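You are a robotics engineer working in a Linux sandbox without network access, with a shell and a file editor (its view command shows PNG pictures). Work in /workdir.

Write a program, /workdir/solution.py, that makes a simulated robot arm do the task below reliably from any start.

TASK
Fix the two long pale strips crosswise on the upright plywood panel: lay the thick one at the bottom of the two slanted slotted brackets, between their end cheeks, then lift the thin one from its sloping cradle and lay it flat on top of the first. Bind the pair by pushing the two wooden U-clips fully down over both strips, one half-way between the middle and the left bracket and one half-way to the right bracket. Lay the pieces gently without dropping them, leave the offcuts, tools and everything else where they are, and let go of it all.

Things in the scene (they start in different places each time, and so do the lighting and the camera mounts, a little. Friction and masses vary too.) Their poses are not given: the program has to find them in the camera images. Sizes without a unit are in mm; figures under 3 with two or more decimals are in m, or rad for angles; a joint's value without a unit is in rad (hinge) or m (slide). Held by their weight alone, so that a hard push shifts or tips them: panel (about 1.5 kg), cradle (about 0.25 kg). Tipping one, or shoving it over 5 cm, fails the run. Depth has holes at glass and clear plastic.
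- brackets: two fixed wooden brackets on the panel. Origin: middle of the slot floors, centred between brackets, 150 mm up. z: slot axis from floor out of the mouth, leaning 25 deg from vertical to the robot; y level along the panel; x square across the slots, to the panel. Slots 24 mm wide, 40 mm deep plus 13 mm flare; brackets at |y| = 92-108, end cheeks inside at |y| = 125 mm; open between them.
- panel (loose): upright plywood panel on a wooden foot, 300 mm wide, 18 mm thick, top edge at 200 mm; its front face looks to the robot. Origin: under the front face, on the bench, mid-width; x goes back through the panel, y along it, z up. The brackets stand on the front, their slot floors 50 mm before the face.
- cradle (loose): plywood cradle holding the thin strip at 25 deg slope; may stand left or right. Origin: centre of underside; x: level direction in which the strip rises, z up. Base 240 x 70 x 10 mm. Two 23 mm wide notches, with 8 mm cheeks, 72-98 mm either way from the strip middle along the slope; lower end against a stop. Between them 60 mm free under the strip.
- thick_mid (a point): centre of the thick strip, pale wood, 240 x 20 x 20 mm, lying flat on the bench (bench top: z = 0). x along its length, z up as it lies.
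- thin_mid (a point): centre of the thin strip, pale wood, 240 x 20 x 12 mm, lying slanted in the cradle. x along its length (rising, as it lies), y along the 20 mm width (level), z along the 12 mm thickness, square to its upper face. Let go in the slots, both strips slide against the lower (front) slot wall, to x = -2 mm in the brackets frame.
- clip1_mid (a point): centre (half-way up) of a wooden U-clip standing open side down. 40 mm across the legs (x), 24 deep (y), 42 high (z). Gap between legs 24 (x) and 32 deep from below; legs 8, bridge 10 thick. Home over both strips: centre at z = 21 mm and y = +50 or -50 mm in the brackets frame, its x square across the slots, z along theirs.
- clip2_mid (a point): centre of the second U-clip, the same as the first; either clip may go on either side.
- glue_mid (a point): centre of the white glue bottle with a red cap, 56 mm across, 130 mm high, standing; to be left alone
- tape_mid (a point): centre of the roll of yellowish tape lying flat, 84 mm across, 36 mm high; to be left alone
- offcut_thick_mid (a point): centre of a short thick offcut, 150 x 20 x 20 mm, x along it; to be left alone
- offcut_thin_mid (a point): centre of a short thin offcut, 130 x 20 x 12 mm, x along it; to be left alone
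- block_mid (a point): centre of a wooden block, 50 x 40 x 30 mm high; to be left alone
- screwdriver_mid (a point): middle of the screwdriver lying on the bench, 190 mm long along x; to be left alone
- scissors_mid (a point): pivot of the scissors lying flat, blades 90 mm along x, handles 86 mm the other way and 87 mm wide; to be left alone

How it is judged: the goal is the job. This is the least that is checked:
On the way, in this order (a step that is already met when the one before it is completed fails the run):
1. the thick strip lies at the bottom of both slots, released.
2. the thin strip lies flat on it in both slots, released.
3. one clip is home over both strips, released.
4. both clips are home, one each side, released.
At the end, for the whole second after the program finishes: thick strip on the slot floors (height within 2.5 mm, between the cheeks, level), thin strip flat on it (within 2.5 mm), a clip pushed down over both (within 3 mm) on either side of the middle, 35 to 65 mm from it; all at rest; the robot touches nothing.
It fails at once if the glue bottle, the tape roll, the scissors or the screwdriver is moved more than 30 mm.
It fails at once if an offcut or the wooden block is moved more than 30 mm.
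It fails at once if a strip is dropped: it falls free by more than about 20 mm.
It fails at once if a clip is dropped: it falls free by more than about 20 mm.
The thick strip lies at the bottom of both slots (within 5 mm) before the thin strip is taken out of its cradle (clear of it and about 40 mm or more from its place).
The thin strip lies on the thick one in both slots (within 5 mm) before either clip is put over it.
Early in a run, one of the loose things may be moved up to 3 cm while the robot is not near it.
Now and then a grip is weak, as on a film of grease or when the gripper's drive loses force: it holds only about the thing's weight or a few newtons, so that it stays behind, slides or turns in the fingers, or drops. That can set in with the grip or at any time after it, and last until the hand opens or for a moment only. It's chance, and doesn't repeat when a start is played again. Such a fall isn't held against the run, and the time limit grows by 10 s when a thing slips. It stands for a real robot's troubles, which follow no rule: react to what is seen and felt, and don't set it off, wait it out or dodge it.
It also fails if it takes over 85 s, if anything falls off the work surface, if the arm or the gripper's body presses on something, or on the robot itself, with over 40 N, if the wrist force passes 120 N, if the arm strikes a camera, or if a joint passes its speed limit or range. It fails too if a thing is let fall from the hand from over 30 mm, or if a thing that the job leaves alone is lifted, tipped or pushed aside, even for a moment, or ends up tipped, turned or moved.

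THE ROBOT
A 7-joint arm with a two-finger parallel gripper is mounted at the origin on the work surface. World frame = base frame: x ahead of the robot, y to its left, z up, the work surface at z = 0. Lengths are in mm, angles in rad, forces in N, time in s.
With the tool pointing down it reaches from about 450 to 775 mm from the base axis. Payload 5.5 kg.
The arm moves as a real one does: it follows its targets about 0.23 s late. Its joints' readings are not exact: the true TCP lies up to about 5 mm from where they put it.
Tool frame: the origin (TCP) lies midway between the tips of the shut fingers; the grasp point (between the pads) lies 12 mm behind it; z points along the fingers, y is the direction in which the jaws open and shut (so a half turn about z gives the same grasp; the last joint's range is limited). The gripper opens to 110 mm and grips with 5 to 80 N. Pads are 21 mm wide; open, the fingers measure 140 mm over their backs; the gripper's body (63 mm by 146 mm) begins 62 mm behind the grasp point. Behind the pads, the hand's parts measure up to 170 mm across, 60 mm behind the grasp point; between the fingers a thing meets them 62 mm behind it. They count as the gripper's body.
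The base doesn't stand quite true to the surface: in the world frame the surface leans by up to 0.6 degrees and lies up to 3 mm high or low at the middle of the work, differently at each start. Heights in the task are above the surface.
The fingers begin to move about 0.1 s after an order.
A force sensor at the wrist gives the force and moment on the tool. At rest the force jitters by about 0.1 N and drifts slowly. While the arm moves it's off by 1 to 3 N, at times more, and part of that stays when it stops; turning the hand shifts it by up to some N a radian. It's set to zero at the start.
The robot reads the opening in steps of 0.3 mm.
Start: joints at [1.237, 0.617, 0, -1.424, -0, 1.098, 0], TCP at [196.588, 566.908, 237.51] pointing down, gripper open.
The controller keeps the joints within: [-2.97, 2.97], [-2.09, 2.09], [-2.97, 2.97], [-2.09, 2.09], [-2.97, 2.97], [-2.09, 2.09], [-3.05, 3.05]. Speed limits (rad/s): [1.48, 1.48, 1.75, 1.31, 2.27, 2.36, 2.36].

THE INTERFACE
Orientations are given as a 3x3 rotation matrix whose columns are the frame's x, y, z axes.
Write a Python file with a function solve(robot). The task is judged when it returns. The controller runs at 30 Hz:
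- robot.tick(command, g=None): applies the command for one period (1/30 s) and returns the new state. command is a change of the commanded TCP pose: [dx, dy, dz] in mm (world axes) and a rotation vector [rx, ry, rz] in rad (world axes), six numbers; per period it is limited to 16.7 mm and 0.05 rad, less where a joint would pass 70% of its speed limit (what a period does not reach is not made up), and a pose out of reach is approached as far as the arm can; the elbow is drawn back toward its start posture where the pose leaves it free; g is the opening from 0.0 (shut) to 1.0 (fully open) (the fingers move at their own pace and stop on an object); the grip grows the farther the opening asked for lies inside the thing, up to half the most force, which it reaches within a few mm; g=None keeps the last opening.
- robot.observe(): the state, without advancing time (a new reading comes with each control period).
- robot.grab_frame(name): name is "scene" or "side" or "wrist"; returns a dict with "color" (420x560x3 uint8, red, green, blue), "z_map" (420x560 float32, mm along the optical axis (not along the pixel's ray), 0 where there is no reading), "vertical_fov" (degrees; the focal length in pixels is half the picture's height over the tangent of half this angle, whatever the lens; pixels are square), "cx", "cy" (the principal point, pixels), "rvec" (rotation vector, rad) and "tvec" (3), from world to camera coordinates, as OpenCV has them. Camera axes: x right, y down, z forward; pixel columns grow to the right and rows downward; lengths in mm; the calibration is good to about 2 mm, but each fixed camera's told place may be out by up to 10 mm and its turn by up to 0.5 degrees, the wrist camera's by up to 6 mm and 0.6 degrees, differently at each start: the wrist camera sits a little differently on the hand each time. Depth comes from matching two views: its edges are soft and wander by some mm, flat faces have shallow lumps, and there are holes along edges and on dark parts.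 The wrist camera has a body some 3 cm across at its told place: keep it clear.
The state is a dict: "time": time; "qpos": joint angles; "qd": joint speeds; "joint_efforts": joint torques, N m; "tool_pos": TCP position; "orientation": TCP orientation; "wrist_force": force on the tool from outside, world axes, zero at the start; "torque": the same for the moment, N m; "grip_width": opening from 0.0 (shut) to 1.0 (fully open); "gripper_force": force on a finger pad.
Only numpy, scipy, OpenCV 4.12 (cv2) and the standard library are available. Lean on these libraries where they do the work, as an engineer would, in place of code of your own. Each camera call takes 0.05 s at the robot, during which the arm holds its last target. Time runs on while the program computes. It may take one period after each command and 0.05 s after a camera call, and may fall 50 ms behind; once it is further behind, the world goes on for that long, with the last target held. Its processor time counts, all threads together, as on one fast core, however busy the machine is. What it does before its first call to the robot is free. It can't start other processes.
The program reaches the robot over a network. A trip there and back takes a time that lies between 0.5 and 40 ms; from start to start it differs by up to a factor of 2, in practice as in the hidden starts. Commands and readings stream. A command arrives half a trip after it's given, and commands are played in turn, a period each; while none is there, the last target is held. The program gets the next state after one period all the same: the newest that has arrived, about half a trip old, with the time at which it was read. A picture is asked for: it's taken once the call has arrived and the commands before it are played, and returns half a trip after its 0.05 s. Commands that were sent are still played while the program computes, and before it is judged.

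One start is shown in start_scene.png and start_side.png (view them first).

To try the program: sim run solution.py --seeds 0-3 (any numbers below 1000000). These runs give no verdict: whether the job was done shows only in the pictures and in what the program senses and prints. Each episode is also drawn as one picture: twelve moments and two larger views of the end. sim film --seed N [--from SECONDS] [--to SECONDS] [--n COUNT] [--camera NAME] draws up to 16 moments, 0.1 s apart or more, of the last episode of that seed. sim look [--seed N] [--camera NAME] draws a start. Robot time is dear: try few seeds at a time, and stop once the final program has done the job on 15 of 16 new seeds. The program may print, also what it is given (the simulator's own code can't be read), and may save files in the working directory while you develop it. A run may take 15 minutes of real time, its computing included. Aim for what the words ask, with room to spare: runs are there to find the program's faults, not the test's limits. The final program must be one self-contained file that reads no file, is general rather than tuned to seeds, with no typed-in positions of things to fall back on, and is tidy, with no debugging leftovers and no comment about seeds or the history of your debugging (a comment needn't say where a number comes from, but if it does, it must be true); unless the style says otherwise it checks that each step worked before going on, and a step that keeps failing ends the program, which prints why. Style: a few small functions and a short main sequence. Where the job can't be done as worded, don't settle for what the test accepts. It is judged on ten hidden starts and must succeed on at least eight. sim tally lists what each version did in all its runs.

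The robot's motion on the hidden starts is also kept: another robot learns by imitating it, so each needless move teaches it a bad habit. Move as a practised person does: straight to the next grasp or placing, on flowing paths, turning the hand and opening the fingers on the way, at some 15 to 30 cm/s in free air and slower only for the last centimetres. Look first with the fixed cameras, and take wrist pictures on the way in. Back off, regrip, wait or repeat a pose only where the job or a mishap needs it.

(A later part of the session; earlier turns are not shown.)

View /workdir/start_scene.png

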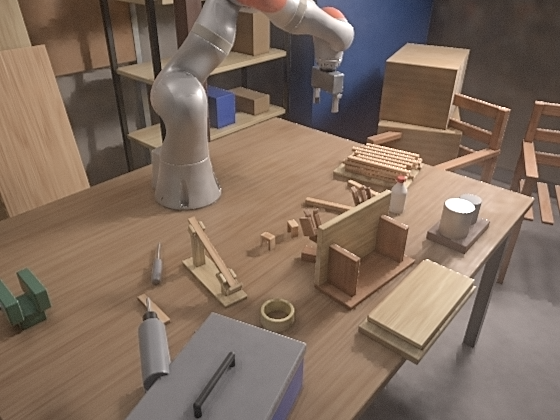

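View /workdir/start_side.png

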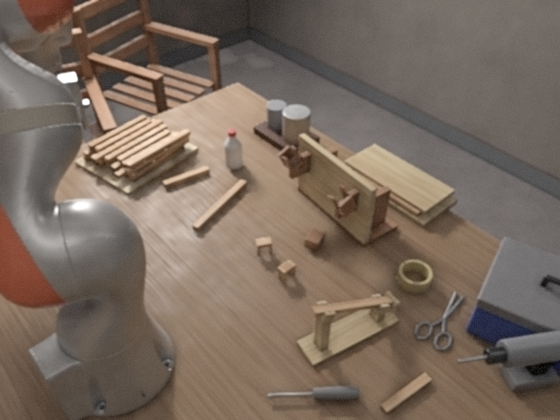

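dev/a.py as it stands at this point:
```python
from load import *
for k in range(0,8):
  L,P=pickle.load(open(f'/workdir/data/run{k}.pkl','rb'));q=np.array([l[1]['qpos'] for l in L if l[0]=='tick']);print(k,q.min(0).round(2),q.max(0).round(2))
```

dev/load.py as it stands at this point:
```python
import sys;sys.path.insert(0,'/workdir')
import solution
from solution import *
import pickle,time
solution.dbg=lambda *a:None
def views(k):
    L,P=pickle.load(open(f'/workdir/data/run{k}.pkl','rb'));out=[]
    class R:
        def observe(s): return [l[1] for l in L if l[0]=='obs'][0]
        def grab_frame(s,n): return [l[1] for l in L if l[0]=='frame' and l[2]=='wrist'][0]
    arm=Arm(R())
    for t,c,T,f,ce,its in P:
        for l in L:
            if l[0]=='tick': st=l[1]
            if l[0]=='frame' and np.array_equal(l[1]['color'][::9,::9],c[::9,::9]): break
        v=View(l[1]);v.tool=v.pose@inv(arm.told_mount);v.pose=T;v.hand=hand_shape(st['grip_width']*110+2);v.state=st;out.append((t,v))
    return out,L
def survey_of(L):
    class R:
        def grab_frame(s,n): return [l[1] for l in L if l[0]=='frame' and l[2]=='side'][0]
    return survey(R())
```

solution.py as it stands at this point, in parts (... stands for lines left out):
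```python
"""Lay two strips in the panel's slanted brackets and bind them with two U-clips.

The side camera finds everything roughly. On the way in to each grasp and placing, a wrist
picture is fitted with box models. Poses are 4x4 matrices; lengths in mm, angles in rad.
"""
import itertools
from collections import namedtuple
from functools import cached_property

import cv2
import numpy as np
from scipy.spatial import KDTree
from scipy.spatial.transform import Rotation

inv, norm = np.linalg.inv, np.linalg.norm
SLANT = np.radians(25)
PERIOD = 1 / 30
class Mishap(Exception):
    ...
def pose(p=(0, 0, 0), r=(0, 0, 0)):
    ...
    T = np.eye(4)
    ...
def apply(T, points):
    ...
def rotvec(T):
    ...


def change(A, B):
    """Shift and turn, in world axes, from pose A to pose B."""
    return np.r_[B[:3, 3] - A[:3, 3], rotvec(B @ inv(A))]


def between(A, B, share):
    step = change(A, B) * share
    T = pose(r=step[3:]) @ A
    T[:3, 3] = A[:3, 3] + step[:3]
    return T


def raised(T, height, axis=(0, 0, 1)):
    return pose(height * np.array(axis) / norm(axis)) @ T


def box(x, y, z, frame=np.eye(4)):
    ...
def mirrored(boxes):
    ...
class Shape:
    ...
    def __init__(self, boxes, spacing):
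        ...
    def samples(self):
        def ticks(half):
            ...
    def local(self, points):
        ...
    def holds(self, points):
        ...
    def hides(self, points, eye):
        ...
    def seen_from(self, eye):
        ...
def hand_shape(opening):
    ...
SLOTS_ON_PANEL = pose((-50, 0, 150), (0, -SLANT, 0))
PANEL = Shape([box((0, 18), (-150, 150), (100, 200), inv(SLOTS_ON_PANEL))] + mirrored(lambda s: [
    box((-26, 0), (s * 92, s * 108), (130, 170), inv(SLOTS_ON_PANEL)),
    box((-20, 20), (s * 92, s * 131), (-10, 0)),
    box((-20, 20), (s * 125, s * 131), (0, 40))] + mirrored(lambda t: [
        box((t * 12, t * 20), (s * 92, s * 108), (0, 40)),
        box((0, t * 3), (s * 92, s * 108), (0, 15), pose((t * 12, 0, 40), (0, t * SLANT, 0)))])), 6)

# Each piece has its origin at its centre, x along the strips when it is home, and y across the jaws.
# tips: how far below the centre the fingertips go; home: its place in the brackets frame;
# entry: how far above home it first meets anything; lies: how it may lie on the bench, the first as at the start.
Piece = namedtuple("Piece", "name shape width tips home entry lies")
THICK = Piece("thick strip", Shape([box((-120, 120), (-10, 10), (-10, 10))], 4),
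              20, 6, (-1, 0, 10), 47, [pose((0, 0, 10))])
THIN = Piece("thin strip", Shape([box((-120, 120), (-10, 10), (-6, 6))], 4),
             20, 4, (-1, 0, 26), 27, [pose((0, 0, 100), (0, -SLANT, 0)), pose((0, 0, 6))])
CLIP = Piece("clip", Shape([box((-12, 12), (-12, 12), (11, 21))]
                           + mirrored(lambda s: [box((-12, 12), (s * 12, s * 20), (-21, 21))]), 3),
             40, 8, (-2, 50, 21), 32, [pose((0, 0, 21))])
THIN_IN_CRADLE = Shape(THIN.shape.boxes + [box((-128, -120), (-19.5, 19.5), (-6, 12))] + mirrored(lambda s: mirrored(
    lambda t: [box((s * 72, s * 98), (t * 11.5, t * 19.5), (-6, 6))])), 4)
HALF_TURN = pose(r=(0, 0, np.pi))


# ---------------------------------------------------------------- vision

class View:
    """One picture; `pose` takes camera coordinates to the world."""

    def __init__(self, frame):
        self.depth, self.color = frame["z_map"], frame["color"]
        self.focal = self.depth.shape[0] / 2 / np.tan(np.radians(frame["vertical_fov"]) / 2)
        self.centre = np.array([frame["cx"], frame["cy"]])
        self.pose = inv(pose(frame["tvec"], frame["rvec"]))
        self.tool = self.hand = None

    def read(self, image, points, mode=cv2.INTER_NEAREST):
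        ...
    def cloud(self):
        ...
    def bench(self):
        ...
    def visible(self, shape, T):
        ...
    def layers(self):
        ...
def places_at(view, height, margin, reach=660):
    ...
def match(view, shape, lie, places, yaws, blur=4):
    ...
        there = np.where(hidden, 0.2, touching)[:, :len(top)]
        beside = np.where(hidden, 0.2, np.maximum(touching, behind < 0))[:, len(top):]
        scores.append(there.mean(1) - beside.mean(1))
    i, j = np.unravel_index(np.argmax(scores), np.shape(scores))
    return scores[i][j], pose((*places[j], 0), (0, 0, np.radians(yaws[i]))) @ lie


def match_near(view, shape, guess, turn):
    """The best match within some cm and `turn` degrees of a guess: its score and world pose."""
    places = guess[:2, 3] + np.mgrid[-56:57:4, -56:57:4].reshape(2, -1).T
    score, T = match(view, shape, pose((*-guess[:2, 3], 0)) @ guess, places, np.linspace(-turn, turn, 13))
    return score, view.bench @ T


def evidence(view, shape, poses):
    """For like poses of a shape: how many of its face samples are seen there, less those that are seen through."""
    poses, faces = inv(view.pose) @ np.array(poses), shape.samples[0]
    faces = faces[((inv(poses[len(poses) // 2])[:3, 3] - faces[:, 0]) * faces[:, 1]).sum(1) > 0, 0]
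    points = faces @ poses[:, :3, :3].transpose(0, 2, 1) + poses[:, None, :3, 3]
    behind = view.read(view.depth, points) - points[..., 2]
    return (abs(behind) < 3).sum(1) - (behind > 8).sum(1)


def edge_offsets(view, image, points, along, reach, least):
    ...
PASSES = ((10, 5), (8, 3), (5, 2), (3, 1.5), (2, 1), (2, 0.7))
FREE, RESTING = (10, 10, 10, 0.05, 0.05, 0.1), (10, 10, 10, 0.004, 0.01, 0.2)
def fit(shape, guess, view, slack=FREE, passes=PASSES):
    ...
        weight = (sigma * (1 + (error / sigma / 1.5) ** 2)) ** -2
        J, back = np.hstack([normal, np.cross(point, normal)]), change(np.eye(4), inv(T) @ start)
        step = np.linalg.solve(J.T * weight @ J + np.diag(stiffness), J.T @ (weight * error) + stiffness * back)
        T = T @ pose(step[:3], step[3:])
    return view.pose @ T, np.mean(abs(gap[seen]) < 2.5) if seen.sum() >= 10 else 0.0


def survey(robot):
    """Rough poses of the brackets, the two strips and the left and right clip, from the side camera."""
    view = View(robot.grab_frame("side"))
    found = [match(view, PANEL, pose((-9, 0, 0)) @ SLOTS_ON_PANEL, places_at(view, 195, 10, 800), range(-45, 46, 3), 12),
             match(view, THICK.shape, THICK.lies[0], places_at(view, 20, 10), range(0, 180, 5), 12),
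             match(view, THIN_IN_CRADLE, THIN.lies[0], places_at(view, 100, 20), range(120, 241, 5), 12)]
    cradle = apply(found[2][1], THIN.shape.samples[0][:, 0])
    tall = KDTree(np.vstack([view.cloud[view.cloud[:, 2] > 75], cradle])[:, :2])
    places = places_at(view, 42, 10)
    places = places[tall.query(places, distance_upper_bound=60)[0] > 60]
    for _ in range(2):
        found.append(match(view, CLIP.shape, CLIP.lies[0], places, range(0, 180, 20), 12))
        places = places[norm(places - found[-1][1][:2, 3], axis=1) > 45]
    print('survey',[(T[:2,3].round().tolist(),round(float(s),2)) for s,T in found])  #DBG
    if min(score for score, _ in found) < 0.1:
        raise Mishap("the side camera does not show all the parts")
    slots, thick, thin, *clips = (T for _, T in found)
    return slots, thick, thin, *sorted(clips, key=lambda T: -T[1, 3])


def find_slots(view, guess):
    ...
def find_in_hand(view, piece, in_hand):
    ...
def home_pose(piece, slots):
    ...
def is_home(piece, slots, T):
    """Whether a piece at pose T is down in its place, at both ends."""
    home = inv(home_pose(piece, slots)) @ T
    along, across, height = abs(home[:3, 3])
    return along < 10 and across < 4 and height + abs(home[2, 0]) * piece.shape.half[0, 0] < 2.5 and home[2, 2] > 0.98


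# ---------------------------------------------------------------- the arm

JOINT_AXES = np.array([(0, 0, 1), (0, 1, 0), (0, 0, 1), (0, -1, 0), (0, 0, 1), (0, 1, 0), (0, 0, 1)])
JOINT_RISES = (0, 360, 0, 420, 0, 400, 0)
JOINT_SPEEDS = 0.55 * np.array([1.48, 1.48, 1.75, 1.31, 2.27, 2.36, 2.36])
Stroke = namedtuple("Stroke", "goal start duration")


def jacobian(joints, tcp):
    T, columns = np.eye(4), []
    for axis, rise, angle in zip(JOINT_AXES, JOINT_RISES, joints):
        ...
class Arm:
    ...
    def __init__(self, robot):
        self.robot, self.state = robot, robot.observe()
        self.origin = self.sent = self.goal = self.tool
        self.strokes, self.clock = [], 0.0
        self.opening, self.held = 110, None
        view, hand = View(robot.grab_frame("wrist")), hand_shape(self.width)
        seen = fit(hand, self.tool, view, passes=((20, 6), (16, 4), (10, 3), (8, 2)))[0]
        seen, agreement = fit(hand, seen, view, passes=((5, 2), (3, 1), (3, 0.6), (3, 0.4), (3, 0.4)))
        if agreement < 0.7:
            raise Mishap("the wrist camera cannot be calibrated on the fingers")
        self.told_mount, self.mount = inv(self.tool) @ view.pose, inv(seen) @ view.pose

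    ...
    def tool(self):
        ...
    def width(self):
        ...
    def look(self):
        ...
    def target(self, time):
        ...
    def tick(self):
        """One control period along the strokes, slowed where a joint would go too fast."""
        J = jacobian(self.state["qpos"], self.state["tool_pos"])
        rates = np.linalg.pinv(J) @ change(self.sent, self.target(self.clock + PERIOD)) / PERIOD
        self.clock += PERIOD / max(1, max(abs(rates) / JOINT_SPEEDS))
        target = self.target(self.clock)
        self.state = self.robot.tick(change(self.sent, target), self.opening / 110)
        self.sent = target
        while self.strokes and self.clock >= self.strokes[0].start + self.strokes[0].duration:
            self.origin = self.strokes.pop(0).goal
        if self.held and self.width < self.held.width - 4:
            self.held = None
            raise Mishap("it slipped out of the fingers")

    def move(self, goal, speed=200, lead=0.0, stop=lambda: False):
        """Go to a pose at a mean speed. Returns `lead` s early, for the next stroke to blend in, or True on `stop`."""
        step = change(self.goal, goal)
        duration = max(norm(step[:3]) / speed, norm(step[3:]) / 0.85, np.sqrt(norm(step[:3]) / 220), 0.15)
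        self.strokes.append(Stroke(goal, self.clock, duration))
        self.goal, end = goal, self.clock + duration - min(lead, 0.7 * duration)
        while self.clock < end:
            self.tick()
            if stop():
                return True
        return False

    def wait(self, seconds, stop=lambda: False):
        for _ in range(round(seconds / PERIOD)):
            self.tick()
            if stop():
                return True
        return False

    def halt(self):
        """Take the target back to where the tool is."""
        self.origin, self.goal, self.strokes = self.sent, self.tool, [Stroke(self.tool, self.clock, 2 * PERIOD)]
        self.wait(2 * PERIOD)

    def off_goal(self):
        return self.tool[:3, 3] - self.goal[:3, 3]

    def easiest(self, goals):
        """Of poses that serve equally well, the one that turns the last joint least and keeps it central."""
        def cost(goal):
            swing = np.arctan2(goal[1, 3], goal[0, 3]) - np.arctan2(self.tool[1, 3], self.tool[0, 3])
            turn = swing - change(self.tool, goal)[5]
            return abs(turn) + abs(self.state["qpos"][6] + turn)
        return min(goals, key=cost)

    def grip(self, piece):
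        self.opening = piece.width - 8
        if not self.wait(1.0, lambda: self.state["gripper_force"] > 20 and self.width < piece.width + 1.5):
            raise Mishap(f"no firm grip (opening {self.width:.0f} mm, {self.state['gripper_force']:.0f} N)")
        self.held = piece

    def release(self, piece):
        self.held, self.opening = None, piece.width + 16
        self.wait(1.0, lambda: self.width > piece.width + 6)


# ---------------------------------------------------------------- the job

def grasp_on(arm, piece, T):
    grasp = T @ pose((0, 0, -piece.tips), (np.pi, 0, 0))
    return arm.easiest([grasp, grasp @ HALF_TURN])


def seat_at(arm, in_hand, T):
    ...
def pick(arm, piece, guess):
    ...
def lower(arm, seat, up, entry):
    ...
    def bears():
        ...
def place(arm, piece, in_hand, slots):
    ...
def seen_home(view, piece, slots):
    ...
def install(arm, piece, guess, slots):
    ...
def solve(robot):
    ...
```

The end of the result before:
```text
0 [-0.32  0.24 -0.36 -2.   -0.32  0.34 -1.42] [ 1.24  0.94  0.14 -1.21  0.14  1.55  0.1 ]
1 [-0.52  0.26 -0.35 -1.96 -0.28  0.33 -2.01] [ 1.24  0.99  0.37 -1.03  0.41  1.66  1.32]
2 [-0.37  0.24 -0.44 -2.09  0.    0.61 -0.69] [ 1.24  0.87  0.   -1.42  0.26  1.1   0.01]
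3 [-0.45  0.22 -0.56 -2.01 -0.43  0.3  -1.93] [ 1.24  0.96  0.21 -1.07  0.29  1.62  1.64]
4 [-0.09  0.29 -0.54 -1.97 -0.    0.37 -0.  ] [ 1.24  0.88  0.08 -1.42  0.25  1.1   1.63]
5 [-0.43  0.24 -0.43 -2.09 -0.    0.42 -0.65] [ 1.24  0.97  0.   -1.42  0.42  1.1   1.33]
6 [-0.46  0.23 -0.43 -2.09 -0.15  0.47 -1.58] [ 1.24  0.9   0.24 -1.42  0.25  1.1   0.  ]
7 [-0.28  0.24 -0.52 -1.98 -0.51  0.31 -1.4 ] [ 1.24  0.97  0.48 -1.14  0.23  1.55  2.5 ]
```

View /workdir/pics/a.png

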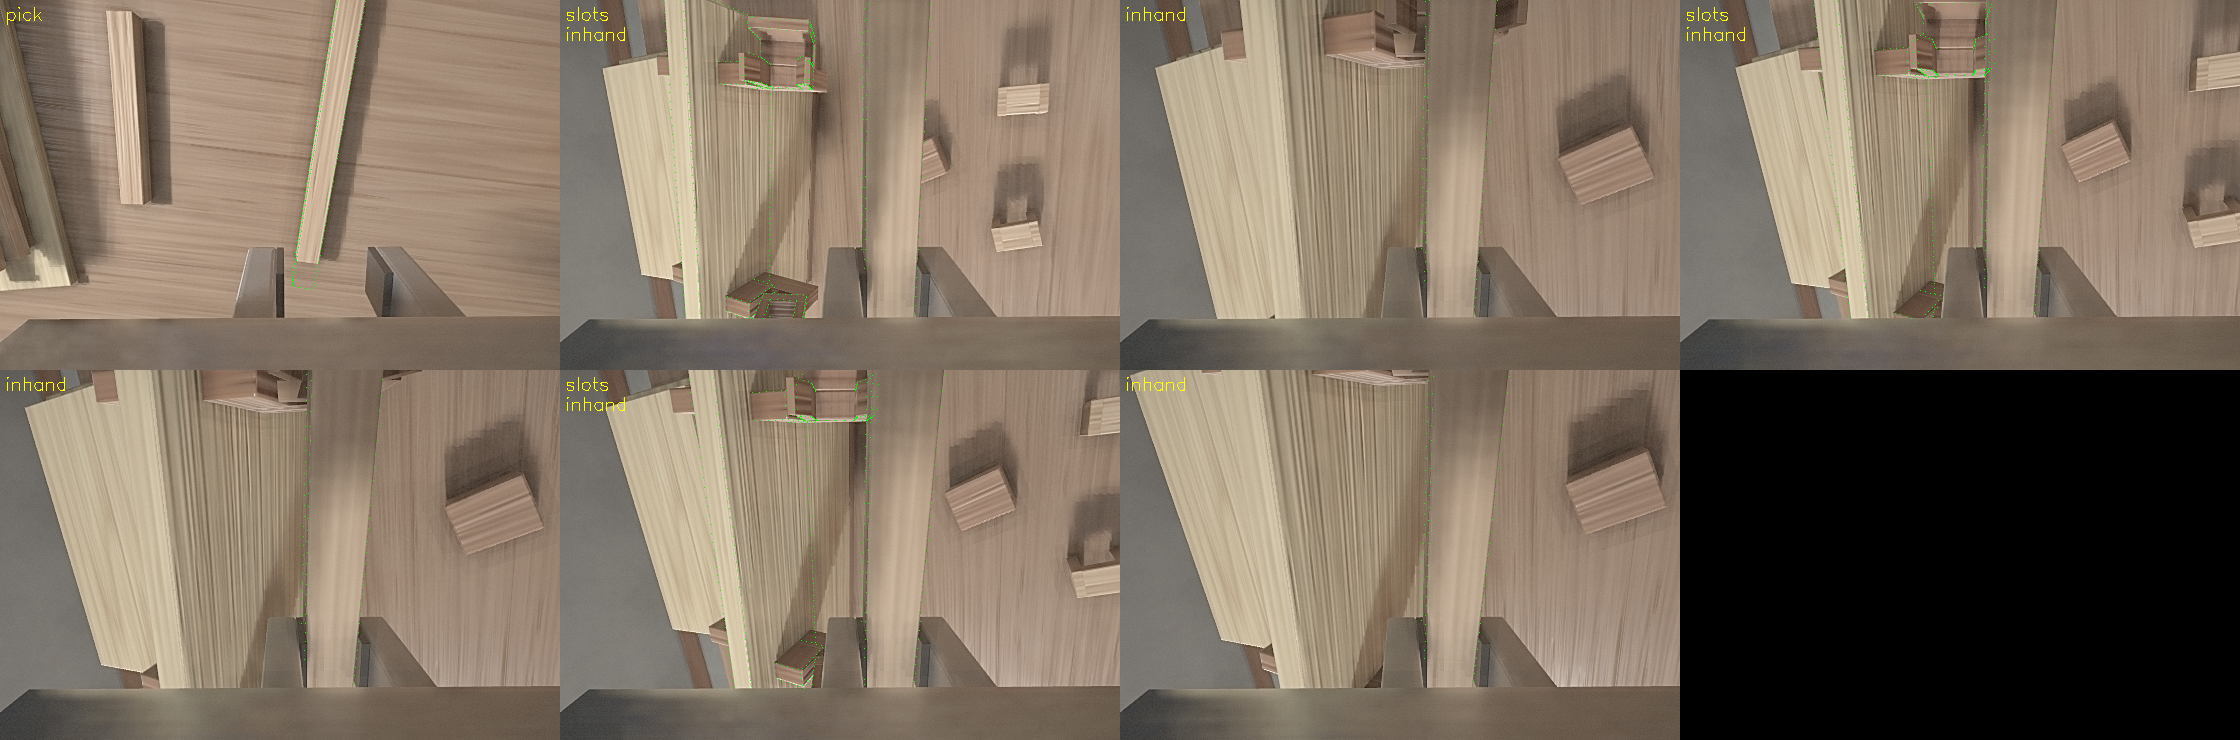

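```bash
cd /workdir/dev; cat > tr.py <<'E'
import sys,pickle,numpy as np
L,P=pickle.load(open(f'/workdir/data/run{sys.argv[1]}.pkl','rb'));t0,t1=map(float,sys.argv[2:4]);st=int(sys.argv[4]) if len(sys.argv)>4 else 1
np.set_printoptions(suppress=True,linewidth=200)
for l in [l for l in L if l[0]=='tick' and t0<l[1]['time']<t1][::st]:
    s=l[1];print(f"{s['time']:.2f}",s['tool_pos'].round(),s['orientation'][:,0].round(2),s['wrist_force'].round(1),(s['torque']@s['orientation']).round(2),round(s['grip_width']*110,1),round(s['gripper_force'],1),round(np.linalg.norm(l[2][:3])*30))
E
python3 tr.py 3 14.2 15.2 2; python3 tr.py 3 16.8 19.2 2; cd ..; sim film --seed 3 --from 17 --to 19.2 --n 12
```

```text
14.22 [ 484. -281.   93.] [-0.9  -0.14  0.42] [-0.  -0.2 -0.4] [-0.   -0.61  0.  ] 35.5 0.0 0
14.29 [ 484. -281.   93.] [-0.9  -0.14  0.42] [ 0.2 -0.1 -0.5] [-0.1  -0.62  0.01] 20.8 0.5 0
14.36 [ 484. -281.   93.] [-0.9  -0.14  0.42] [0.1 0.2 1.7] [-0.05 -0.51 -0.01] 19.8 40.0 18
14.43 [ 484. -281.   93.] [-0.9  -0.14  0.42] [0.3 0.4 2.1] [-0.07 -0.47 -0.  ] 19.8 40.0 86
14.49 [ 484. -281.   93.] [-0.9  -0.14  0.42] [-0.6 -0.1 -1.3] [-0.02 -0.58 -0.01] 19.8 30.0 140
14.56 [ 485. -281.   94.] [-0.9  -0.14  0.42] [-0.7 -0.4 -2.1] [-0.01 -0.64 -0.01] 19.8 3.1 169
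14.62 [ 486. -281.   97.] [-0.9  -0.14  0.42] [-0.8 -0.6 -2.1] [ 0.   -0.62 -0.01] 19.8 1.7 192
14.69 [ 489. -280.  103.] [-0.9  -0.14  0.42] [-0.9 -0.3 -2. ] [ 0.01 -0.62  0.  ] 19.8 1.6 230
14.76 [ 492. -280.  111.] [-0.9  -0.14  0.42] [-0.4  0.2 -1.6] [-0.01 -0.63 -0.01] 14.1 0.0 235
14.82 [ 496. -279.  121.] [-0.9  -0.14  0.42] [-0.2 -0.4 -1.4] [-0.   -0.66  0.  ] 12.5 0.0 278
14.89 [ 500. -279.  134.] [-0.9  -0.14  0.42] [ 0.1 -0.6 -1.4] [-0.   -0.68  0.01] 19.2 0.0 300
14.96 [ 504. -278.  148.] [-0.9  -0.14  0.42] [ 0.2  0.3 -1.8] [-0.01 -0.67 -0.02] 31.7 0.0 273
15.03 [ 506. -278.  164.] [-0.9  -0.14  0.42] [-0.5 -1.1 -1.8] [ 0.01 -0.63 -0.01] 34.9 0.0 222
15.09 [ 509. -277.  182.] [-0.9  -0.14  0.42] [-0.4 -0.7 -0.2] [ 0.01 -0.62 -0.01] 35.7 0.0 180
15.16 [ 512. -277.  199.] [-0.9  -0.14  0.42] [ 0.4 -0.1  1.4] [-0.02 -0.59  0.01] 36.0 0.0 141
16.81 [ 484. -281.   93.] [-0.9  -0.13  0.42] [-0.3 -0.4 -0.6] [-0.01 -0.63 -0.  ] 20.8 0.0 0
16.88 [ 484. -281.   93.] [-0.9  -0.13  0.42] [0.  0.1 1.4] [-0.07 -0.51 -0.01] 19.8 40.0 18
16.94 [ 484. -281.   93.] [-0.9  -0.13  0.42] [-0.2  0.4  2.1] [-0.09 -0.44 -0.01] 19.8 40.0 86
17.01 [ 484. -281.   93.] [-0.9  -0.13  0.42] [-0.7 -0.4 -1.3] [-0.01 -0.59  0.  ] 19.8 40.0 140
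17.07 [ 485. -281.   94.] [-0.9  -0.13  0.42] [-0.6 -0.2 -1.9] [-0.01 -0.65  0.  ] 19.8 40.0 169
17.14 [ 486. -280.   98.] [-0.9  -0.13  0.42] [-0.4  0.  -2.7] [-0.01 -0.65 -0.01] 19.8 40.0 192
17.21 [ 489. -280.  103.] [-0.9  -0.13  0.42] [-0.8 -0.6 -1.7] [-0.   -0.49 -0.01] 19.8 40.0 229
17.27 [ 493. -280.  111.] [-0.9  -0.13  0.42] [ 0.  -1.1 -2.9] [ 0.01 -0.66  0.01] 19.8 40.0 208
17.34 [ 497. -279.  121.] [-0.9  -0.13  0.42] [-0.2 -0.4 -2. ] [-0.01 -0.69 -0.  ] 19.8 40.0 180
17.41 [ 501. -278.  133.] [-0.9  -0.13  0.42] [ 0.6 -0.7 -1.5] [ 0.01 -0.68 -0.  ] 19.8 40.0 177
17.48 [ 504. -278.  146.] [-0.9  -0.14  0.42] [ 0.8 -0.9 -1. ] [ 0.03 -0.68  0.  ] 19.8 40.0 160
17.54 [ 505. -276.  158.] [-0.9  -0.14  0.42] [ 0.2 -1.2 -0.8] [ 0.05 -0.65 -0.  ] 19.8 40.0 140
17.61 [ 507. -274.  170.] [-0.9  -0.15  0.41] [ 0.  -1.   0.1] [ 0.07 -0.63  0.  ] 19.8 40.0 147
17.68 [ 508. -269.  180.] [-0.9  -0.17  0.4 ] [ 0.6 -1.9  0.8] [ 0.06 -0.6   0.01] 19.8 40.0 169
17.74 [ 508. -263.  187.] [-0.9  -0.19  0.39] [ 0.8 -1.8  0.6] [ 0.05 -0.56  0.01] 19.8 40.0 172
17.81 [ 509. -256.  193.] [-0.9  -0.22  0.37] [ 0.1 -0.8  0.2] [ 0.03 -0.56 -0.01] 19.8 40.0 178
17.88 [ 510. -247.  197.] [-0.9  -0.26  0.36] [-0.2 -0.4 -0.5] [ 0.   -0.55  0.01] 19.8 40.0 184
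17.94 [ 511. -237.  201.] [-0.89 -0.3   0.34] [-0.  -0.6 -0.7] [-0.01 -0.51 -0.01] 19.8 40.0 191
18.01 [ 512. -226.  205.] [-0.88 -0.34  0.31] [ 0.3 -1.1 -0.7] [-0.04 -0.48  0.01] 19.8 40.0 199
18.07 [ 513. -215.  209.] [-0.87 -0.39  0.29] [-0.1 -0.  -0.7] [-0.05 -0.44  0.01] 19.8 40.0 207
18.14 [ 514. -204.  212.] [-0.86 -0.44  0.27] [ -2.6 -14.7  -0.3] [1.82 1.47 1.08] 19.8 40.6 216
18.21 [ 516. -192.  216.] [-0.84 -0.48  0.24] [ 1.  -2.2 -0.3] [ 0.2  -0.18  0.18] 19.8 39.9 225
18.27 [ 517. -179.  220.] [-0.82 -0.53  0.22] [ 0.2  0.2 -0.7] [-0.14 -0.34 -0.  ] 19.8 39.8 235
18.34 [ 518. -165.  224.] [-0.79 -0.58  0.2 ] [ 0.5  0.6 -0.1] [-0.15 -0.3  -0.  ] 19.8 39.8 247
18.41 [ 520. -152.  228.] [-0.76 -0.63  0.17] [-0.4 -0.2 -0.3] [-0.18 -0.25 -0.01] 19.8 39.8 258
18.48 [ 521. -137.  233.] [-0.72 -0.68  0.15] [-0.2  0.2 -0.6] [-0.2  -0.22 -0.  ] 19.8 39.8 258
18.54 [ 523. -122.  237.] [-0.67 -0.73  0.12] [ 0.7  0.3 -0.3] [-0.24 -0.17 -0.  ] 19.8 39.8 245
18.61 [ 524. -106.  242.] [-0.62 -0.78  0.1 ] [ 0.9  0.5 -0.6] [-0.3  -0.17  0.  ] 19.8 39.8 229
18.68 [526. -91. 247.] [-0.57 -0.82  0.08] [-0.3  0.5 -0.7] [-0.35 -0.12 -0.01] 19.8 39.8 210
18.74 [527. -75. 251.] [-0.51 -0.86  0.06] [-0.3  0.9 -1.2] [-0.4  -0.11  0.  ] 19.8 39.8 187
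18.81 [528. -60. 256.] [-0.45 -0.89  0.04] [-0.6  0.5 -0.9] [-0.46 -0.09 -0.  ] 19.8 39.8 162
18.88 [530. -46. 260.] [-0.39 -0.92  0.03] [-0.4  1.1 -0.6] [-0.5  -0.07 -0.01] 19.8 39.8 135
18.94 [531. -33. 264.] [-0.34 -0.94  0.01] [-0.1  0.9  0.3] [-0.54 -0.07 -0.  ] 19.8 39.8 106
19.01 [532. -21. 268.] [-0.29 -0.96  0.01] [-0.5  0.7 -0.3] [-0.57 -0.05  0.  ] 19.8 39.8 75
19.07 [532. -11. 271.] [-0.25 -0.97  0.  ] [ 0.   0.6 -0.3] [-0.59 -0.04 -0.02] 19.8 39.8 43
picture: /workdir/pics/part_0_3.png
```

View /workdir/pics/part_0_3.png

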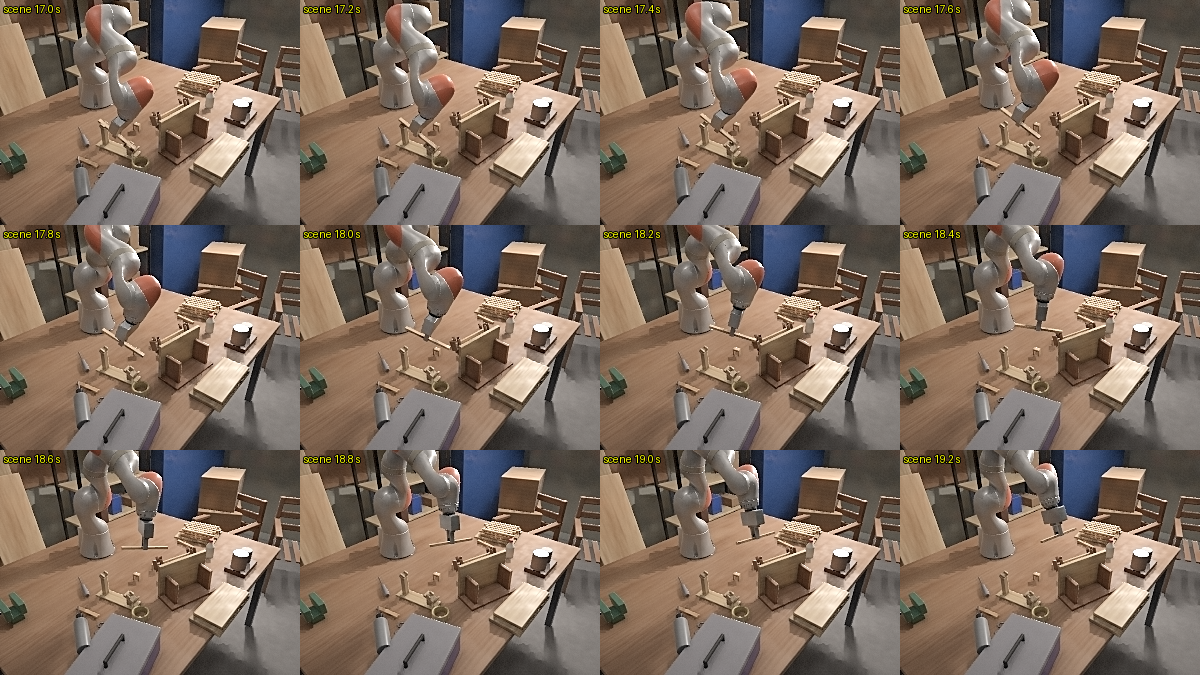

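```bash
cd /workdir; python3 - <<'E'
s=open('solution.py').read()
s=s.replace("from functools import cached_property\n","from functools import cached_property\nfrom types import SimpleNamespace\n")
s=s.replace('''def between(A, B, share):
    step = change(A, B) * share
    T = pose(r=step[3:]) @ A
    T[:3, 3] = A[:3, 3] + step[:3]
    return T
''','''def turned(T, turn):
    """A pose turned on the spot by a rotation vector in world axes."""
    return pose(T[:3, 3], turn) @ pose(-T[:3, 3]) @ T


def between(A, B, share):
    """A pose part of the way from A to B. Long ways bow outward, as the arm cannot come close to its base."""
    step = change(A, B) * share
    T = pose(step[:3]) @ turned(A, step[3:])
    around = (1 - share) * norm(A[:2, 3]) + share * norm(B[:2, 3])
    T[:2, 3] *= 0.4 + 0.6 * around / norm(T[:2, 3])
    return T
''')
a=s.index("# Each piece has");b=s.index("# ---------------------------------------------------------------- vision")
s=s[:a]+'''# A piece has its origin at its centre, z up and y across the jaws. tips: how far below the centre the
# fingertips go; home: its place in the brackets frame; entry: how far above home it can first touch.
Piece = namedtuple("Piece", "name shape length width height tips home entry", defaults=(None, None))
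THICK = Piece("thick strip", Shape([box((-120, 120), (-10, 10), (-10, 10))], 4), 240, 20, 20, 6, (-1, 0, 10), 47)
THIN = Piece("thin strip", Shape([box((-120, 120), (-10, 10), (-6, 6))], 4), 240, 20, 12, 4, (-1, 0, 26), 27)
CRADLE_LIE = pose((0, 0, 100), (0, -SLANT, 0))
THIN_IN_CRADLE = Shape(THIN.shape.boxes + [box((-128, -120), (-19.5, 19.5), (-6, 12))] + mirrored(
    lambda s: mirrored(lambda t: [box((s * 72, s * 98), (t * 11.5, t * 19.5), (-6, 6))])), 4)


def clip_shape(turn=(0, 0, 0)):
    T = pose(r=turn)
    return Shape([box((-12, 12), (-12, 12), (11, 21), T)]
                 + mirrored(lambda s: [box((-12, 12), (s * 12, s * 20), (-21, 21), T)]), 3)


CLIP = Piece("clip", clip_shape(), 24, 40, 42, 8, (-2, 50, 21), 32)
# The ways a fallen clip can lie. Rolling its +x side up brings it closer to standing.
TIPPED_CLIPS = (Piece("clip on its face", clip_shape((0, np.pi / 2, 0)), 42, 40, 24, 2),
                Piece("clip on a leg", clip_shape(np.full(3, 2 * np.pi / 27 ** 0.5)), 42, 24, 40, 2),
                Piece("clip upside down", clip_shape((0, np.pi, 0)), 24, 40, 42, 2))


def is_strip(piece):
    return piece.length > 100


def flat(piece):
    return pose((0, 0, piece.height / 2))


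def home_pose(piece, slots):
    return slots @ pose(piece.home, (0, 0, np.pi / 2))


def is_home(piece, slots, T):
    """Whether a piece at pose T is down in its place, at both ends."""
    off = inv(home_pose(piece, slots)) @ T
    along, across, height = abs(off[:3, 3])
    return along < 10 and across < 4 and height + abs(off[2, 0]) * piece.length / 2 < 2.5 and off[2, 2] > 0.98


'''+s[b:]
s=s.replace("        self.tool = self.hand = None\n","        self.tool = self.hand = None  # set for wrist pictures\n")
a=s.index("def match_near");b=s.index("def evidence")
s=s[:a]+s[b:]
a=s.index("def survey");b=s.index("# ---------------------------------------------------------------- the arm")
s=s[:a]+'''def locate(view, shape, guess, turn, slack, lengthwise=None):
    """World pose of a shape within some cm and `turn` degrees of a guess whose height counts from the bench.

    A long shape's ends may be out of the picture, so it is also tried at every shift along the given axis.
    Returns None if the picture does not bear the pose out.
    """
    places = guess[:2, 3] + np.mgrid[-60:61:5, -60:61:5].reshape(2, -1).T
    score, T = match(view, shape, pose((*-guess[:2, 3], 0)) @ guess, places, np.linspace(-turn, turn, 13))
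    T = rough = view.bench @ T
    sharp=99  #DBG
    if lengthwise is not None:
        T = fit(shape, T, view, slack, PASSES[:3])[0]
        shifted = [T @ pose(np.multiply(lengthwise, shift)) for shift in range(-100, 101, 2)]
        votes = evidence(view, shape, shifted)
        best = np.argmax(votes)
        sharp=votes[best]-np.delete(votes, slice(max(0,best - 4), best + 5)).max()  #DBG
        if votes[best] - votes[abs(np.arange(len(votes)) - best) > 4].max() < 3:
            dbg('unsure',None,view,[(shape,shifted[best])],score,sharp)  #DBG
            return None
        T = shifted[best]
    T, agreement = fit(shape, T, view, slack)
    dbg('slots' if shape is PANEL else 'pick',None,view,[(shape,T)],score,agreement,sharp,change(guess,T),change(rough,T))  #DBG
    return T if score > 0.15 and agreement > 0.75 else None


def survey(robot):
    """Rough poses of the brackets, the two strips and the two clips, from the side camera."""
    view = View(robot.grab_frame("side"))
    top_centred = pose((-9, 0, 0)) @ SLOTS_ON_PANEL
    found = [match(view, PANEL, top_centred, places_at(view, 195, 10, 800), range(-45, 46, 3), 12),
             match(view, THICK.shape, flat(THICK), places_at(view, 20, 10), range(0, 180, 5), 12),
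             match(view, THIN_IN_CRADLE, CRADLE_LIE, places_at(view, 100, 20), range(120, 241, 5), 12)]
    cradle = apply(found[2][1], THIN.shape.samples[0][:, 0])
    tall = KDTree(np.vstack([view.cloud[view.cloud[:, 2] > 75], cradle])[:, :2])
    places = places_at(view, 42, 10)
    places = places[tall.query(places, distance_upper_bound=60)[0] > 60]
    for _ in range(2):
        found.append(match(view, CLIP.shape, flat(CLIP), places, range(0, 180, 20), 12))
        places = places[norm(places - found[-1][1][:2, 3], axis=1) > 45]
    print('survey',[(T[:2,3].round().tolist(),round(float(s),2)) for s,T in found])  #DBG
    if min(score for score, _ in found) < 0.1:
        raise Mishap("the side camera does not show all the parts")
    return [T for _, T in found]


def find_slots(view, guess):
    slots = locate(view, PANEL, raised(guess, 150 - guess[2, 3]), 15, FREE, (0, 1, 0))
    if slots is None:
        raise Mishap("the panel is not where it was last seen")
    return slots


def find_in_hand(view, piece, in_hand):
    """A held piece's pose in the tool frame. It can only slide on the pads and turn between them."""
    slack = (0.01 if is_strip(piece) else 10, 0.01, 10, 1e-4, 0.3, 1e-4)
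    for turn, slide in itertools.product((0, 0.15, -0.15, 0.35, -0.35), (0, 8, -8, 16)):
        T, agreement = fit(piece.shape, view.tool @ in_hand @ pose((0, 0, -slide), (0, turn, 0)), view, slack)
        if agreement > 0.8:
            dbg('inhand',None,view,[(piece.shape,T)],agreement,slide,turn,change(in_hand,inv(view.tool)@T))  #DBG
            return inv(view.tool) @ T
    dbg('inhand?',None,view,[])  #DBG
    raise Mishap("it has shifted too far in the fingers")


def find_in_brackets(view, piece, slots):
    """Pose of a piece that lies at or a little above its home, or None."""
    for lift in 0, 10, 20:
        start = home_pose(piece, slots) @ pose((0, 0, lift))
        T, agreement = fit(piece.shape, start, view, (3, 3, 10, 0.01, 0.05, 0.05))
        dbg('check',None,view,[(piece.shape,T)],agreement,change(home_pose(piece,np.eye(4)),inv(slots)@T))  #DBG
        if agreement > 0.8 and (inv(start) @ T)[2, 3] > -6:
            return T
    return None


def find_fallen(view, piece, keep_out):
    """Best sighting (score, kind, pose over the bench) of a piece anywhere in a wrist picture."""
    if is_strip(piece):
        lies = [pose((0, 0, piece.height / 2 + 120 * np.sin(slope)), (0, -slope, 0)) for slope in np.arange(6) * 0.08]
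        ways = [(piece, lie) for lie in lies + [CRADLE_LIE] * (piece is THIN)]
    else:
        ways = [(kind, flat(kind)) for kind in (piece, *TIPPED_CLIPS)]
    sightings = []
    for kind, lie in ways:
        places = places_at(view, lie[2, 3] + kind.height / 2, 4, 700)
        if not is_strip(piece):  # the middle of a clip may be its gap
            places = np.unique((places[:, None] + np.mgrid[-10:11:10, -10:11:10].reshape(2, -1).T).reshape(-1, 2), axis=0)
        places = places[norm(places - keep_out[:2, 3], axis=1) > 25]
        score, T = match(view, kind.shape, lie, places, range(0, 360, 4 if is_strip(piece) else 15))
        sightings.append((score, kind, T))
        dbg('fallen '+kind.name,None,view,[(kind.shape,view.bench@T)],score,change(np.eye(4),T))  #DBG
        if is_strip(piece) and score > 0.7:
            break
    return max(sightings, key=lambda sighting: sighting[0])


def tell_lie(view, piece, rough):
    """Seen from above, a clip on a leg is like a standing one. Tell the lie from a picture that shows its side."""
    sightings = []
    for kind, yaw in itertools.product((piece, *TIPPED_CLIPS), np.arange(4) * np.pi / 2):
        guess = raised(turned(rough, (0, 0, yaw)), kind.height / 2 - rough[2, 3])
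        T = locate(view, kind.shape, guess, 15, RESTING)
        if T is not None and norm(T[:2, 3] - rough[:2, 3]) < 25:
            faces = len(view.visible(kind.shape, T)[0])
            sightings.append((evidence(view, kind.shape, [T])[0], kind, inv(view.bench) @ T))
            print('   ',kind.name,round(yaw,1),sightings[-1][0],faces)  #DBG
    if not sightings:
        raise Mishap("it lies in a way that cannot be made out")
    return max(sightings, key=lambda sighting: sighting[0])[1:]


'''+s[b:]
s=s.replace("JOINT_SPEEDS =","JOINT_LIMITS = np.array([2.97, 2.09, 2.97, 2.09, 2.97, 2.09, 3.05])\nJOINT_SPEEDS =")
s=s.replace('''        self.strokes, self.clock = [], 0.0
        self.opening, self.held = 110, None
''','''        self.strokes, self.clock, self.at_limit = [], 0.0, False
        self.opening, self.held, self.in_hand = 110, None, None
''')
s=s.replace('''        if self.held and self.width''','''        joints = abs(self.state["qpos"])
        self.at_limit |= min(JOINT_LIMITS - joints) < 0.015 or joints[3] < 0.2
        if self.held and self.width''')
a=s.index("    def move(self");b=s.index("    def wait(self")
s=s[:a]+'''    def stroke(self, goal, speed=200, lead=0.0, stop=lambda: False):
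        """Go to a pose at a mean speed. Returns `lead` s early, for the next stroke to blend in, or True on `stop`."""
        step = change(self.goal, goal)
        duration = max(norm(step[:3]) / speed, norm(step[3:]) / 0.85, np.sqrt(norm(step[:3]) / 220), 0.15)
        self.strokes.append(Stroke(goal, self.clock, duration))
        self.goal, end = goal, self.clock + duration - min(lead, 0.7 * duration)
        while self.clock < end:
            self.tick()
            if stop():
                return True
        return False

    def move(self, goal, speed=200, lead=0.0):
        """A stroke in free air. At a joint's limit the controller drops commands, which are then made up."""
        self.stroke(goal, speed, lead)
        if self.at_limit:
            print('LIMIT',self.state['qpos'].round(2))  #DBG
            self.take_up_slack(lead + 0.5)
            self.stroke(goal)
            self.take_up_slack(0.5)
            if norm(change(self.tool, goal)[:3]) > 5:
                raise Mishap("it is out of the arm's reach")

    def take_up_slack(self, seconds):
        self.wait(seconds)
        self.origin = self.sent = self.goal = self.tool
        self.strokes, self.at_limit = [], False

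'''+s[b:]
s=s.replace('''    def easiest(self, goals):
        """Of poses that serve equally well, the one that turns the last joint least and keeps it central."""
''','''    def either_way(self, T, axis, offset):
        """T, or T turned half round the axis, whichever the last joint reaches more easily at `T @ offset`."""
''').replace("        def cost(goal):\n","        def cost(option):\n            goal = option @ offset\n").replace("        return min(goals, key=cost)","        return min(T, turned(T, np.pi * np.array(axis)), key=cost)")
s=s.replace('''    def release(self, piece):
        self.held, self.opening = None, piece.width + 16
        self.wait(1.0, lambda: self.width > piece.width + 6)
''','''    def release(self):
        self.held, self.opening = None, self.width + 16
        self.wait(1.0, lambda: self.width > self.opening - 10)
''')
a=s.index('def grasp_on')
s=s[:a]+'''UP = np.array([0, 0, 1])


def grasp_on(arm, piece, T, lean=0.0):
    grasp = T @ pose(r=(0, lean, 0)) @ pose((0, 0, -piece.tips), (np.pi, 0, 0))
    return arm.either_way(grasp, grasp[:3, 2], np.eye(4))


def seat_at(arm, T, up):
    """The tool pose that puts the held piece at T, either way round."""
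    return arm.either_way(T, up, inv(arm.in_hand)) @ inv(arm.in_hand)


def pick(arm, piece, guess, lean=0.0):
    """Find the piece exactly on the way in, grip it and lift it clear."""
    shape = THIN_IN_CRADLE if piece is THIN and abs(guess[2, 0]) > 0.41 else piece.shape
    height, turn, lengthwise = (170, 21, (1, 0, 0)) if is_strip(piece) else (130, 90 if piece.home else 15, None)
    arm.opening = piece.width + 16
    over = raised(grasp_on(arm, piece, guess), height, guess[:3, 2] + UP)
    arm.move(over @ pose((-20 * (shape is THICK.shape), 0, 0)), lead=0.1)
    T = locate(arm.look(), shape, guess, turn, RESTING, lengthwise)
    if T is None:
        raise Mishap("it is not where it was last seen")
    grasp, up = grasp_on(arm, piece, T, lean), T[:3, 2]
    arm.move(raised(grasp, 50, up), lead=0.3)
    free = arm.state["wrist_force"]
    arm.stroke(grasp, 90, stop=lambda: norm(arm.state["wrist_force"] - free) > 8)
    if not arm.wait(0.6, lambda: norm(arm.off_goal()) < 1.2 or norm(arm.state["wrist_force"] - free) > 8) \\
            or norm(arm.off_goal()) > 1.2:
        arm.halt()
        raise Mishap("the fingers cannot get down around it")
    arm.grip(piece)
    arm.in_hand = inv(grasp) @ T
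    dbg('gripped',arm,None,None,change(grasp,arm.tool),arm.state['wrist_force'][2])  #DBG
    arm.move(raised(grasp, 55 if is_strip(piece) else 75, up), 120, lead=0.28)
    if is_strip(piece):  # level, and high enough for its ends to swing over the panel
        arm.move(raised(turned(arm.goal, np.cross(up, UP)), max(235 - arm.goal[2, 3], 30)), lead=0.55)


def lower(arm, seat, up, entry, push=3.5, twist=0.17):
    """Line up over the seat, then lower the held piece until it bears with this force or moment."""
    arm.move(raised(seat, entry + 10, up), 160, lead=0.05)
    arm.wait(0.5, lambda: norm(np.cross(arm.off_goal(), up)) < 3)
    felt = []

    def bears():
        felt.append((arm.state["wrist_force"] @ up, arm.state["torque"] @ seat[:3, 1]))
        force, moment = felt[-1] - np.median(felt[-20:], 0)
        return force > push or abs(moment) > twist

    LOG.append(('seat',arm.state['time'],seat,up))  #DBG
    if not (arm.stroke(raised(seat, 0.8, up), 45, stop=bears) or arm.stroke(raised(seat, -3, up), 4, stop=bears)):
        arm.wait(0.2, bears)
    arm.halt()
    dbg('lowered',arm,None,None,change(seat,arm.tool)[:3]@seat[:3,:3])  #DBG


def place(arm, piece, scene):
    """Carry the piece to the brackets, seat it, let go and draw back."""
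    # A strip would hide the bracket under the camera, so it is first held more to the robot's side.
    over, shift = ((-35, 0, 145), -20) if is_strip(piece) else ((-15, 0, 115), 0)
    for nudge in 0, 1.5, -1.5:
        up = scene.slots[:3, 2]
        arm.move(seat_at(arm, home_pose(piece, scene.slots @ pose(over)), up) @ pose((shift, 0, 0)), lead=0.05)
        view = arm.look()
        scene.slots, arm.in_hand = find_slots(view, scene.slots), find_in_hand(view, piece, arm.in_hand)
        up = scene.slots[:3, 2]
        seat = seat_at(arm, home_pose(piece, scene.slots @ pose((nudge, 0, 0))), up)
        lower(arm, seat, up, piece.entry)
        view = arm.look()
        before, arm.in_hand = arm.in_hand, find_in_hand(view, piece, arm.in_hand)
        if is_home(piece, scene.slots, view.tool @ arm.in_hand):
            arm.release()
            arm.move(raised(seat, 100, up), lead=0.15)
            return
        print(f"{piece.name}: it stopped short, lining it up again")
        tilt = (inv(before) @ arm.in_hand)[2, 0]
        if is_strip(piece) and abs(tilt) > 0.01:  # the end that was pushed up sticks out over a cheek
            arm.in_hand = arm.in_hand @ pose((6 * np.sign(tilt), 0, 0))
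        arm.move(raised(seat, piece.entry + 20, up), 100, lead=0.2)
    raise Mishap("it does not go down into its place")


def seen_home(arm, piece, scene):
    view = arm.look()
    slots = fit(PANEL, scene.slots, view, (3, 1, 3, 0.01, 0.01, 0.01))[0]
    T = find_in_brackets(view, piece, slots)
    return T is not None and is_home(piece, slots, T)


# ---------------------------------------------------------------- after a mishap

def set_down(arm, T):
    """Lay the held piece on the bench at T, either way round. Returns the pose it is left in."""
    seat = seat_at(arm, T, UP)
    arm.move(raised(seat, max(arm.goal[2, 3] - seat[2, 3], 60)))
    lower(arm, arm.look().bench @ seat, UP, 25, push=6, twist=np.inf)
    arm.release()
    arm.move(raised(arm.goal, 80), lead=0.2)
    return seat @ arm.in_hand


def roll_over(arm, kind, T, spot):
    """Move a tipped clip to a clear spot, where the hand has room to lean, and roll it a quarter turn."""
    pick(arm, kind, T)
    T = set_down(arm, pose((*spot, kind.height / 2), (0, 0, np.pi / 2)))
    pick(arm, kind, T, lean=np.pi / 4)
    set_down(arm, raised(T, kind.length / 2 - T[2, 3]) @ pose(r=(0, -np.pi / 2, 0)))


def search(arm, piece, scene):
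    """Look for a lost piece from above, first near the hand. Returns its kind and pose, or None for both if home."""
    arm.opening, start = 110, np.arctan2(arm.tool[1, 3], arm.tool[0, 3]).clip(-0.5, 0.5)
    arm.move(raised(arm.goal, max(240 - arm.goal[2, 3], 20)), lead=0.5)
    for bearing in start, start - np.copysign(0.45, start), start + np.copysign(0.45, start):
        arm.move(pose(r=(0, 0, bearing)) @ pose((530, 0, 320), (0, np.pi, 0)))
        view = arm.look()
        slots = fit(PANEL, scene.slots, view)[0]
        T = find_in_brackets(view, piece, slots)
        if T is not None:
            return (None, None) if is_home(piece, slots, T) else (piece, inv(view.bench) @ T)
        score, kind, T = find_fallen(view, piece, scene.other_clip)
        if score > 0.6:
            break
    else:
        raise Mishap("it is nowhere to be seen")
    if is_strip(piece):
        return piece, T
    short_side = grasp_on(arm, kind, T if kind.length < kind.width else turned(T, UP * np.pi / 2))
    arm.move(raised(short_side, 170 + 0) @ pose((-60, 0, 0)))
    return tell_lie(arm.look(), piece, T)


def recover(arm, piece, guess, scene, first):
    """Get the piece lying ready to be picked again. Returns its pose, or None if it has fallen into its place."""
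    if arm.held:
        arm.move(arm.goal @ pose((0, 0, -50)), lead=0.2)
        return set_down(arm, raised(scene.vacant, arm.held.height / 2 - scene.vacant[2, 3]))
    if first and norm(arm.tool[:3, 3] - guess[:3, 3]) < 60:  # it stayed behind
        return guess
    for _ in range(3):
        kind, T = search(arm, piece, scene)
        if kind not in TIPPED_CLIPS:
            return T
        print(f"found the {kind.name}, rolling it over")
        roll_over(arm, kind, T, scene.vacant[:2, 3] * (1.03, 0.75))
    raise Mishap("it cannot be stood up")


# ---------------------------------------------------------------- main sequence

def install(arm, piece, guess, scene):
    """Bring one piece home and see that it is there, making good mishaps on the way."""
    for attempt in range(4):
        try:
            start = recover(arm, piece, guess, scene, attempt == 1) if attempt else guess
            if start is None:
                return
            pick(arm, piece, start)
            place(arm, piece, scene)
            if seen_home(arm, piece, scene):
                return
            print(f"{piece.name}: it is not in its place after letting go")
        except Mishap as why:
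            print(f"{piece.name}: {why}")
            print(arm.state['time'],arm.tool[:3,3].round())  #DBG
    raise Mishap(f"the {piece.name} could not be put in its place")


def solve(robot):
    try:
        slots, thick, thin, *clips = survey(robot)
        near, far = sorted(clips, key=lambda T: norm(T[:2, 3] - thick[:2, 3]))
        side = np.sign(near[1, 3] - far[1, 3])
        scene = SimpleNamespace(slots=slots, vacant=thick, other_clip=far)
        arm = Arm(robot)
        install(arm, THICK, thick, scene)
        install(arm, THIN, thin, scene)
        install(arm, CLIP._replace(home=(-2, 50 * side, 21)), near, scene)
        scene.other_clip = np.eye(4)
        install(arm, CLIP._replace(home=(-2, -50 * side, 21)), far, scene)
        arm.wait(0.4)
    except Mishap as why:
        print(f"Stopped: {why}")


for _shape in PANEL, THICK.shape, THIN.shape, THIN_IN_CRADLE, CLIP.shape:
    _shape.samples
'''
open('solution.py','w').write(s)
E
cat > dev/clear.py <<'E'
# kinematic clearance of the carried strip from the panel, for extreme layouts
from load import *
class A(Arm):
    def __init__(s,T): s.origin=s.sent=s.goal=T;s.strokes=[];s.clock=0;s.at_limit=False;s.path=[]
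    def tick(s):
        s.clock+=PERIOD;s.path.append(s.target(s.clock))
        while s.strokes and s.clock>=s.strokes[0].start+s.strokes[0].duration: s.origin=s.strokes.pop(0).goal
for k in TIPPED_CLIPS: print(k.name,[ (T[:3,3].round(),(abs(T[:3,:3])@h).round()) for T,h in k.shape.boxes[:2]])
worst={}
for pc,sx,sy,yaw,px,py,pyaw,flip in itertools.product((THICK,THIN),(440,520),(240,330),(-.4,.4),(600,),(-40,90),(-.15,.15),(1,-1)):
    T=pose((sx,sy,0),(0,0,np.pi+yaw))@(CRADLE_LIE if pc is THIN else flat(pc));slots=pose((px+50,py,0),(0,0,pyaw))@SLOTS_ON_PANEL
    g=T@pose((0,0,-pc.tips),(np.pi,0,0));ih=inv(g)@T;a=A(g);up=T[:3,2]
    a.move(raised(g,55,up),120,lead=.28);a.move(raised(turned(a.goal,np.cross(up,UP)),235-a.goal[2,3]),lead=.55)
    h=home_pose(pc,slots@pose((-35,0,145)));h=h if flip>0 else turned(h,np.pi*slots[:3,2]);a.move(h@inv(ih)@pose((-20,0,0)))
    tree=KDTree(apply(slots,PANEL.samples[1][:,0]));e=pc.shape.samples[1][::3,0]
    d=min(tree.query(apply(P@ih,e))[0].min() for P in a.path);worst.setdefault(pc.name,[]).append(round(d))
for k,v in worst.items(): print(k,sorted(v))
E
cd dev; python3 clear.py
```

```text
clip on its face [(array([16.,  0.,  0.]), array([ 5., 12., 12.])), (array([ 0., 16.,  0.]), array([21.,  4., 12.]))]
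clip on a leg [(array([16.,  0.,  0.]), array([ 5., 12., 12.])), (array([ 0.,  0., 16.]), array([21., 12.,  4.]))]
clip upside down [(array([  0.,   0., -16.]), array([12., 12.,  5.])), (array([ 0., 16.,  0.]), array([12.,  4., 21.]))]
thick strip [1, 1, 1, 1, 2, 2, 11, 18, 19, 20, 20, 22, 27, 29, 35, 39, 41, 42, 42, 44, 44, 45, 46, 47, 47, 48, 48, 48, 49, 50, 50, 51, 51, 51, 54, 56, 56, 59, 59, 61, 62, 63, 66, 66, 66, 67, 67, 68, 69, 77, 77, 77, 78, 78, 78, 79, 80, 82, 83, 87, 88, 89, 90, 90]
thin strip [1, 1, 1, 1, 2, 2, 3, 7, 7, 22, 22, 25, 26, 31, 31, 35, 36, 37, 40, 41, 45, 45, 46, 50, 52, 53, 53, 54, 54, 54, 55, 55, 55, 57, 58, 59, 60, 61, 61, 62, 63, 64, 64, 70, 71, 72, 73, 74, 77, 77, 80, 86, 88, 89, 89, 89, 90, 90, 94, 95, 103, 103, 103, 105]
```

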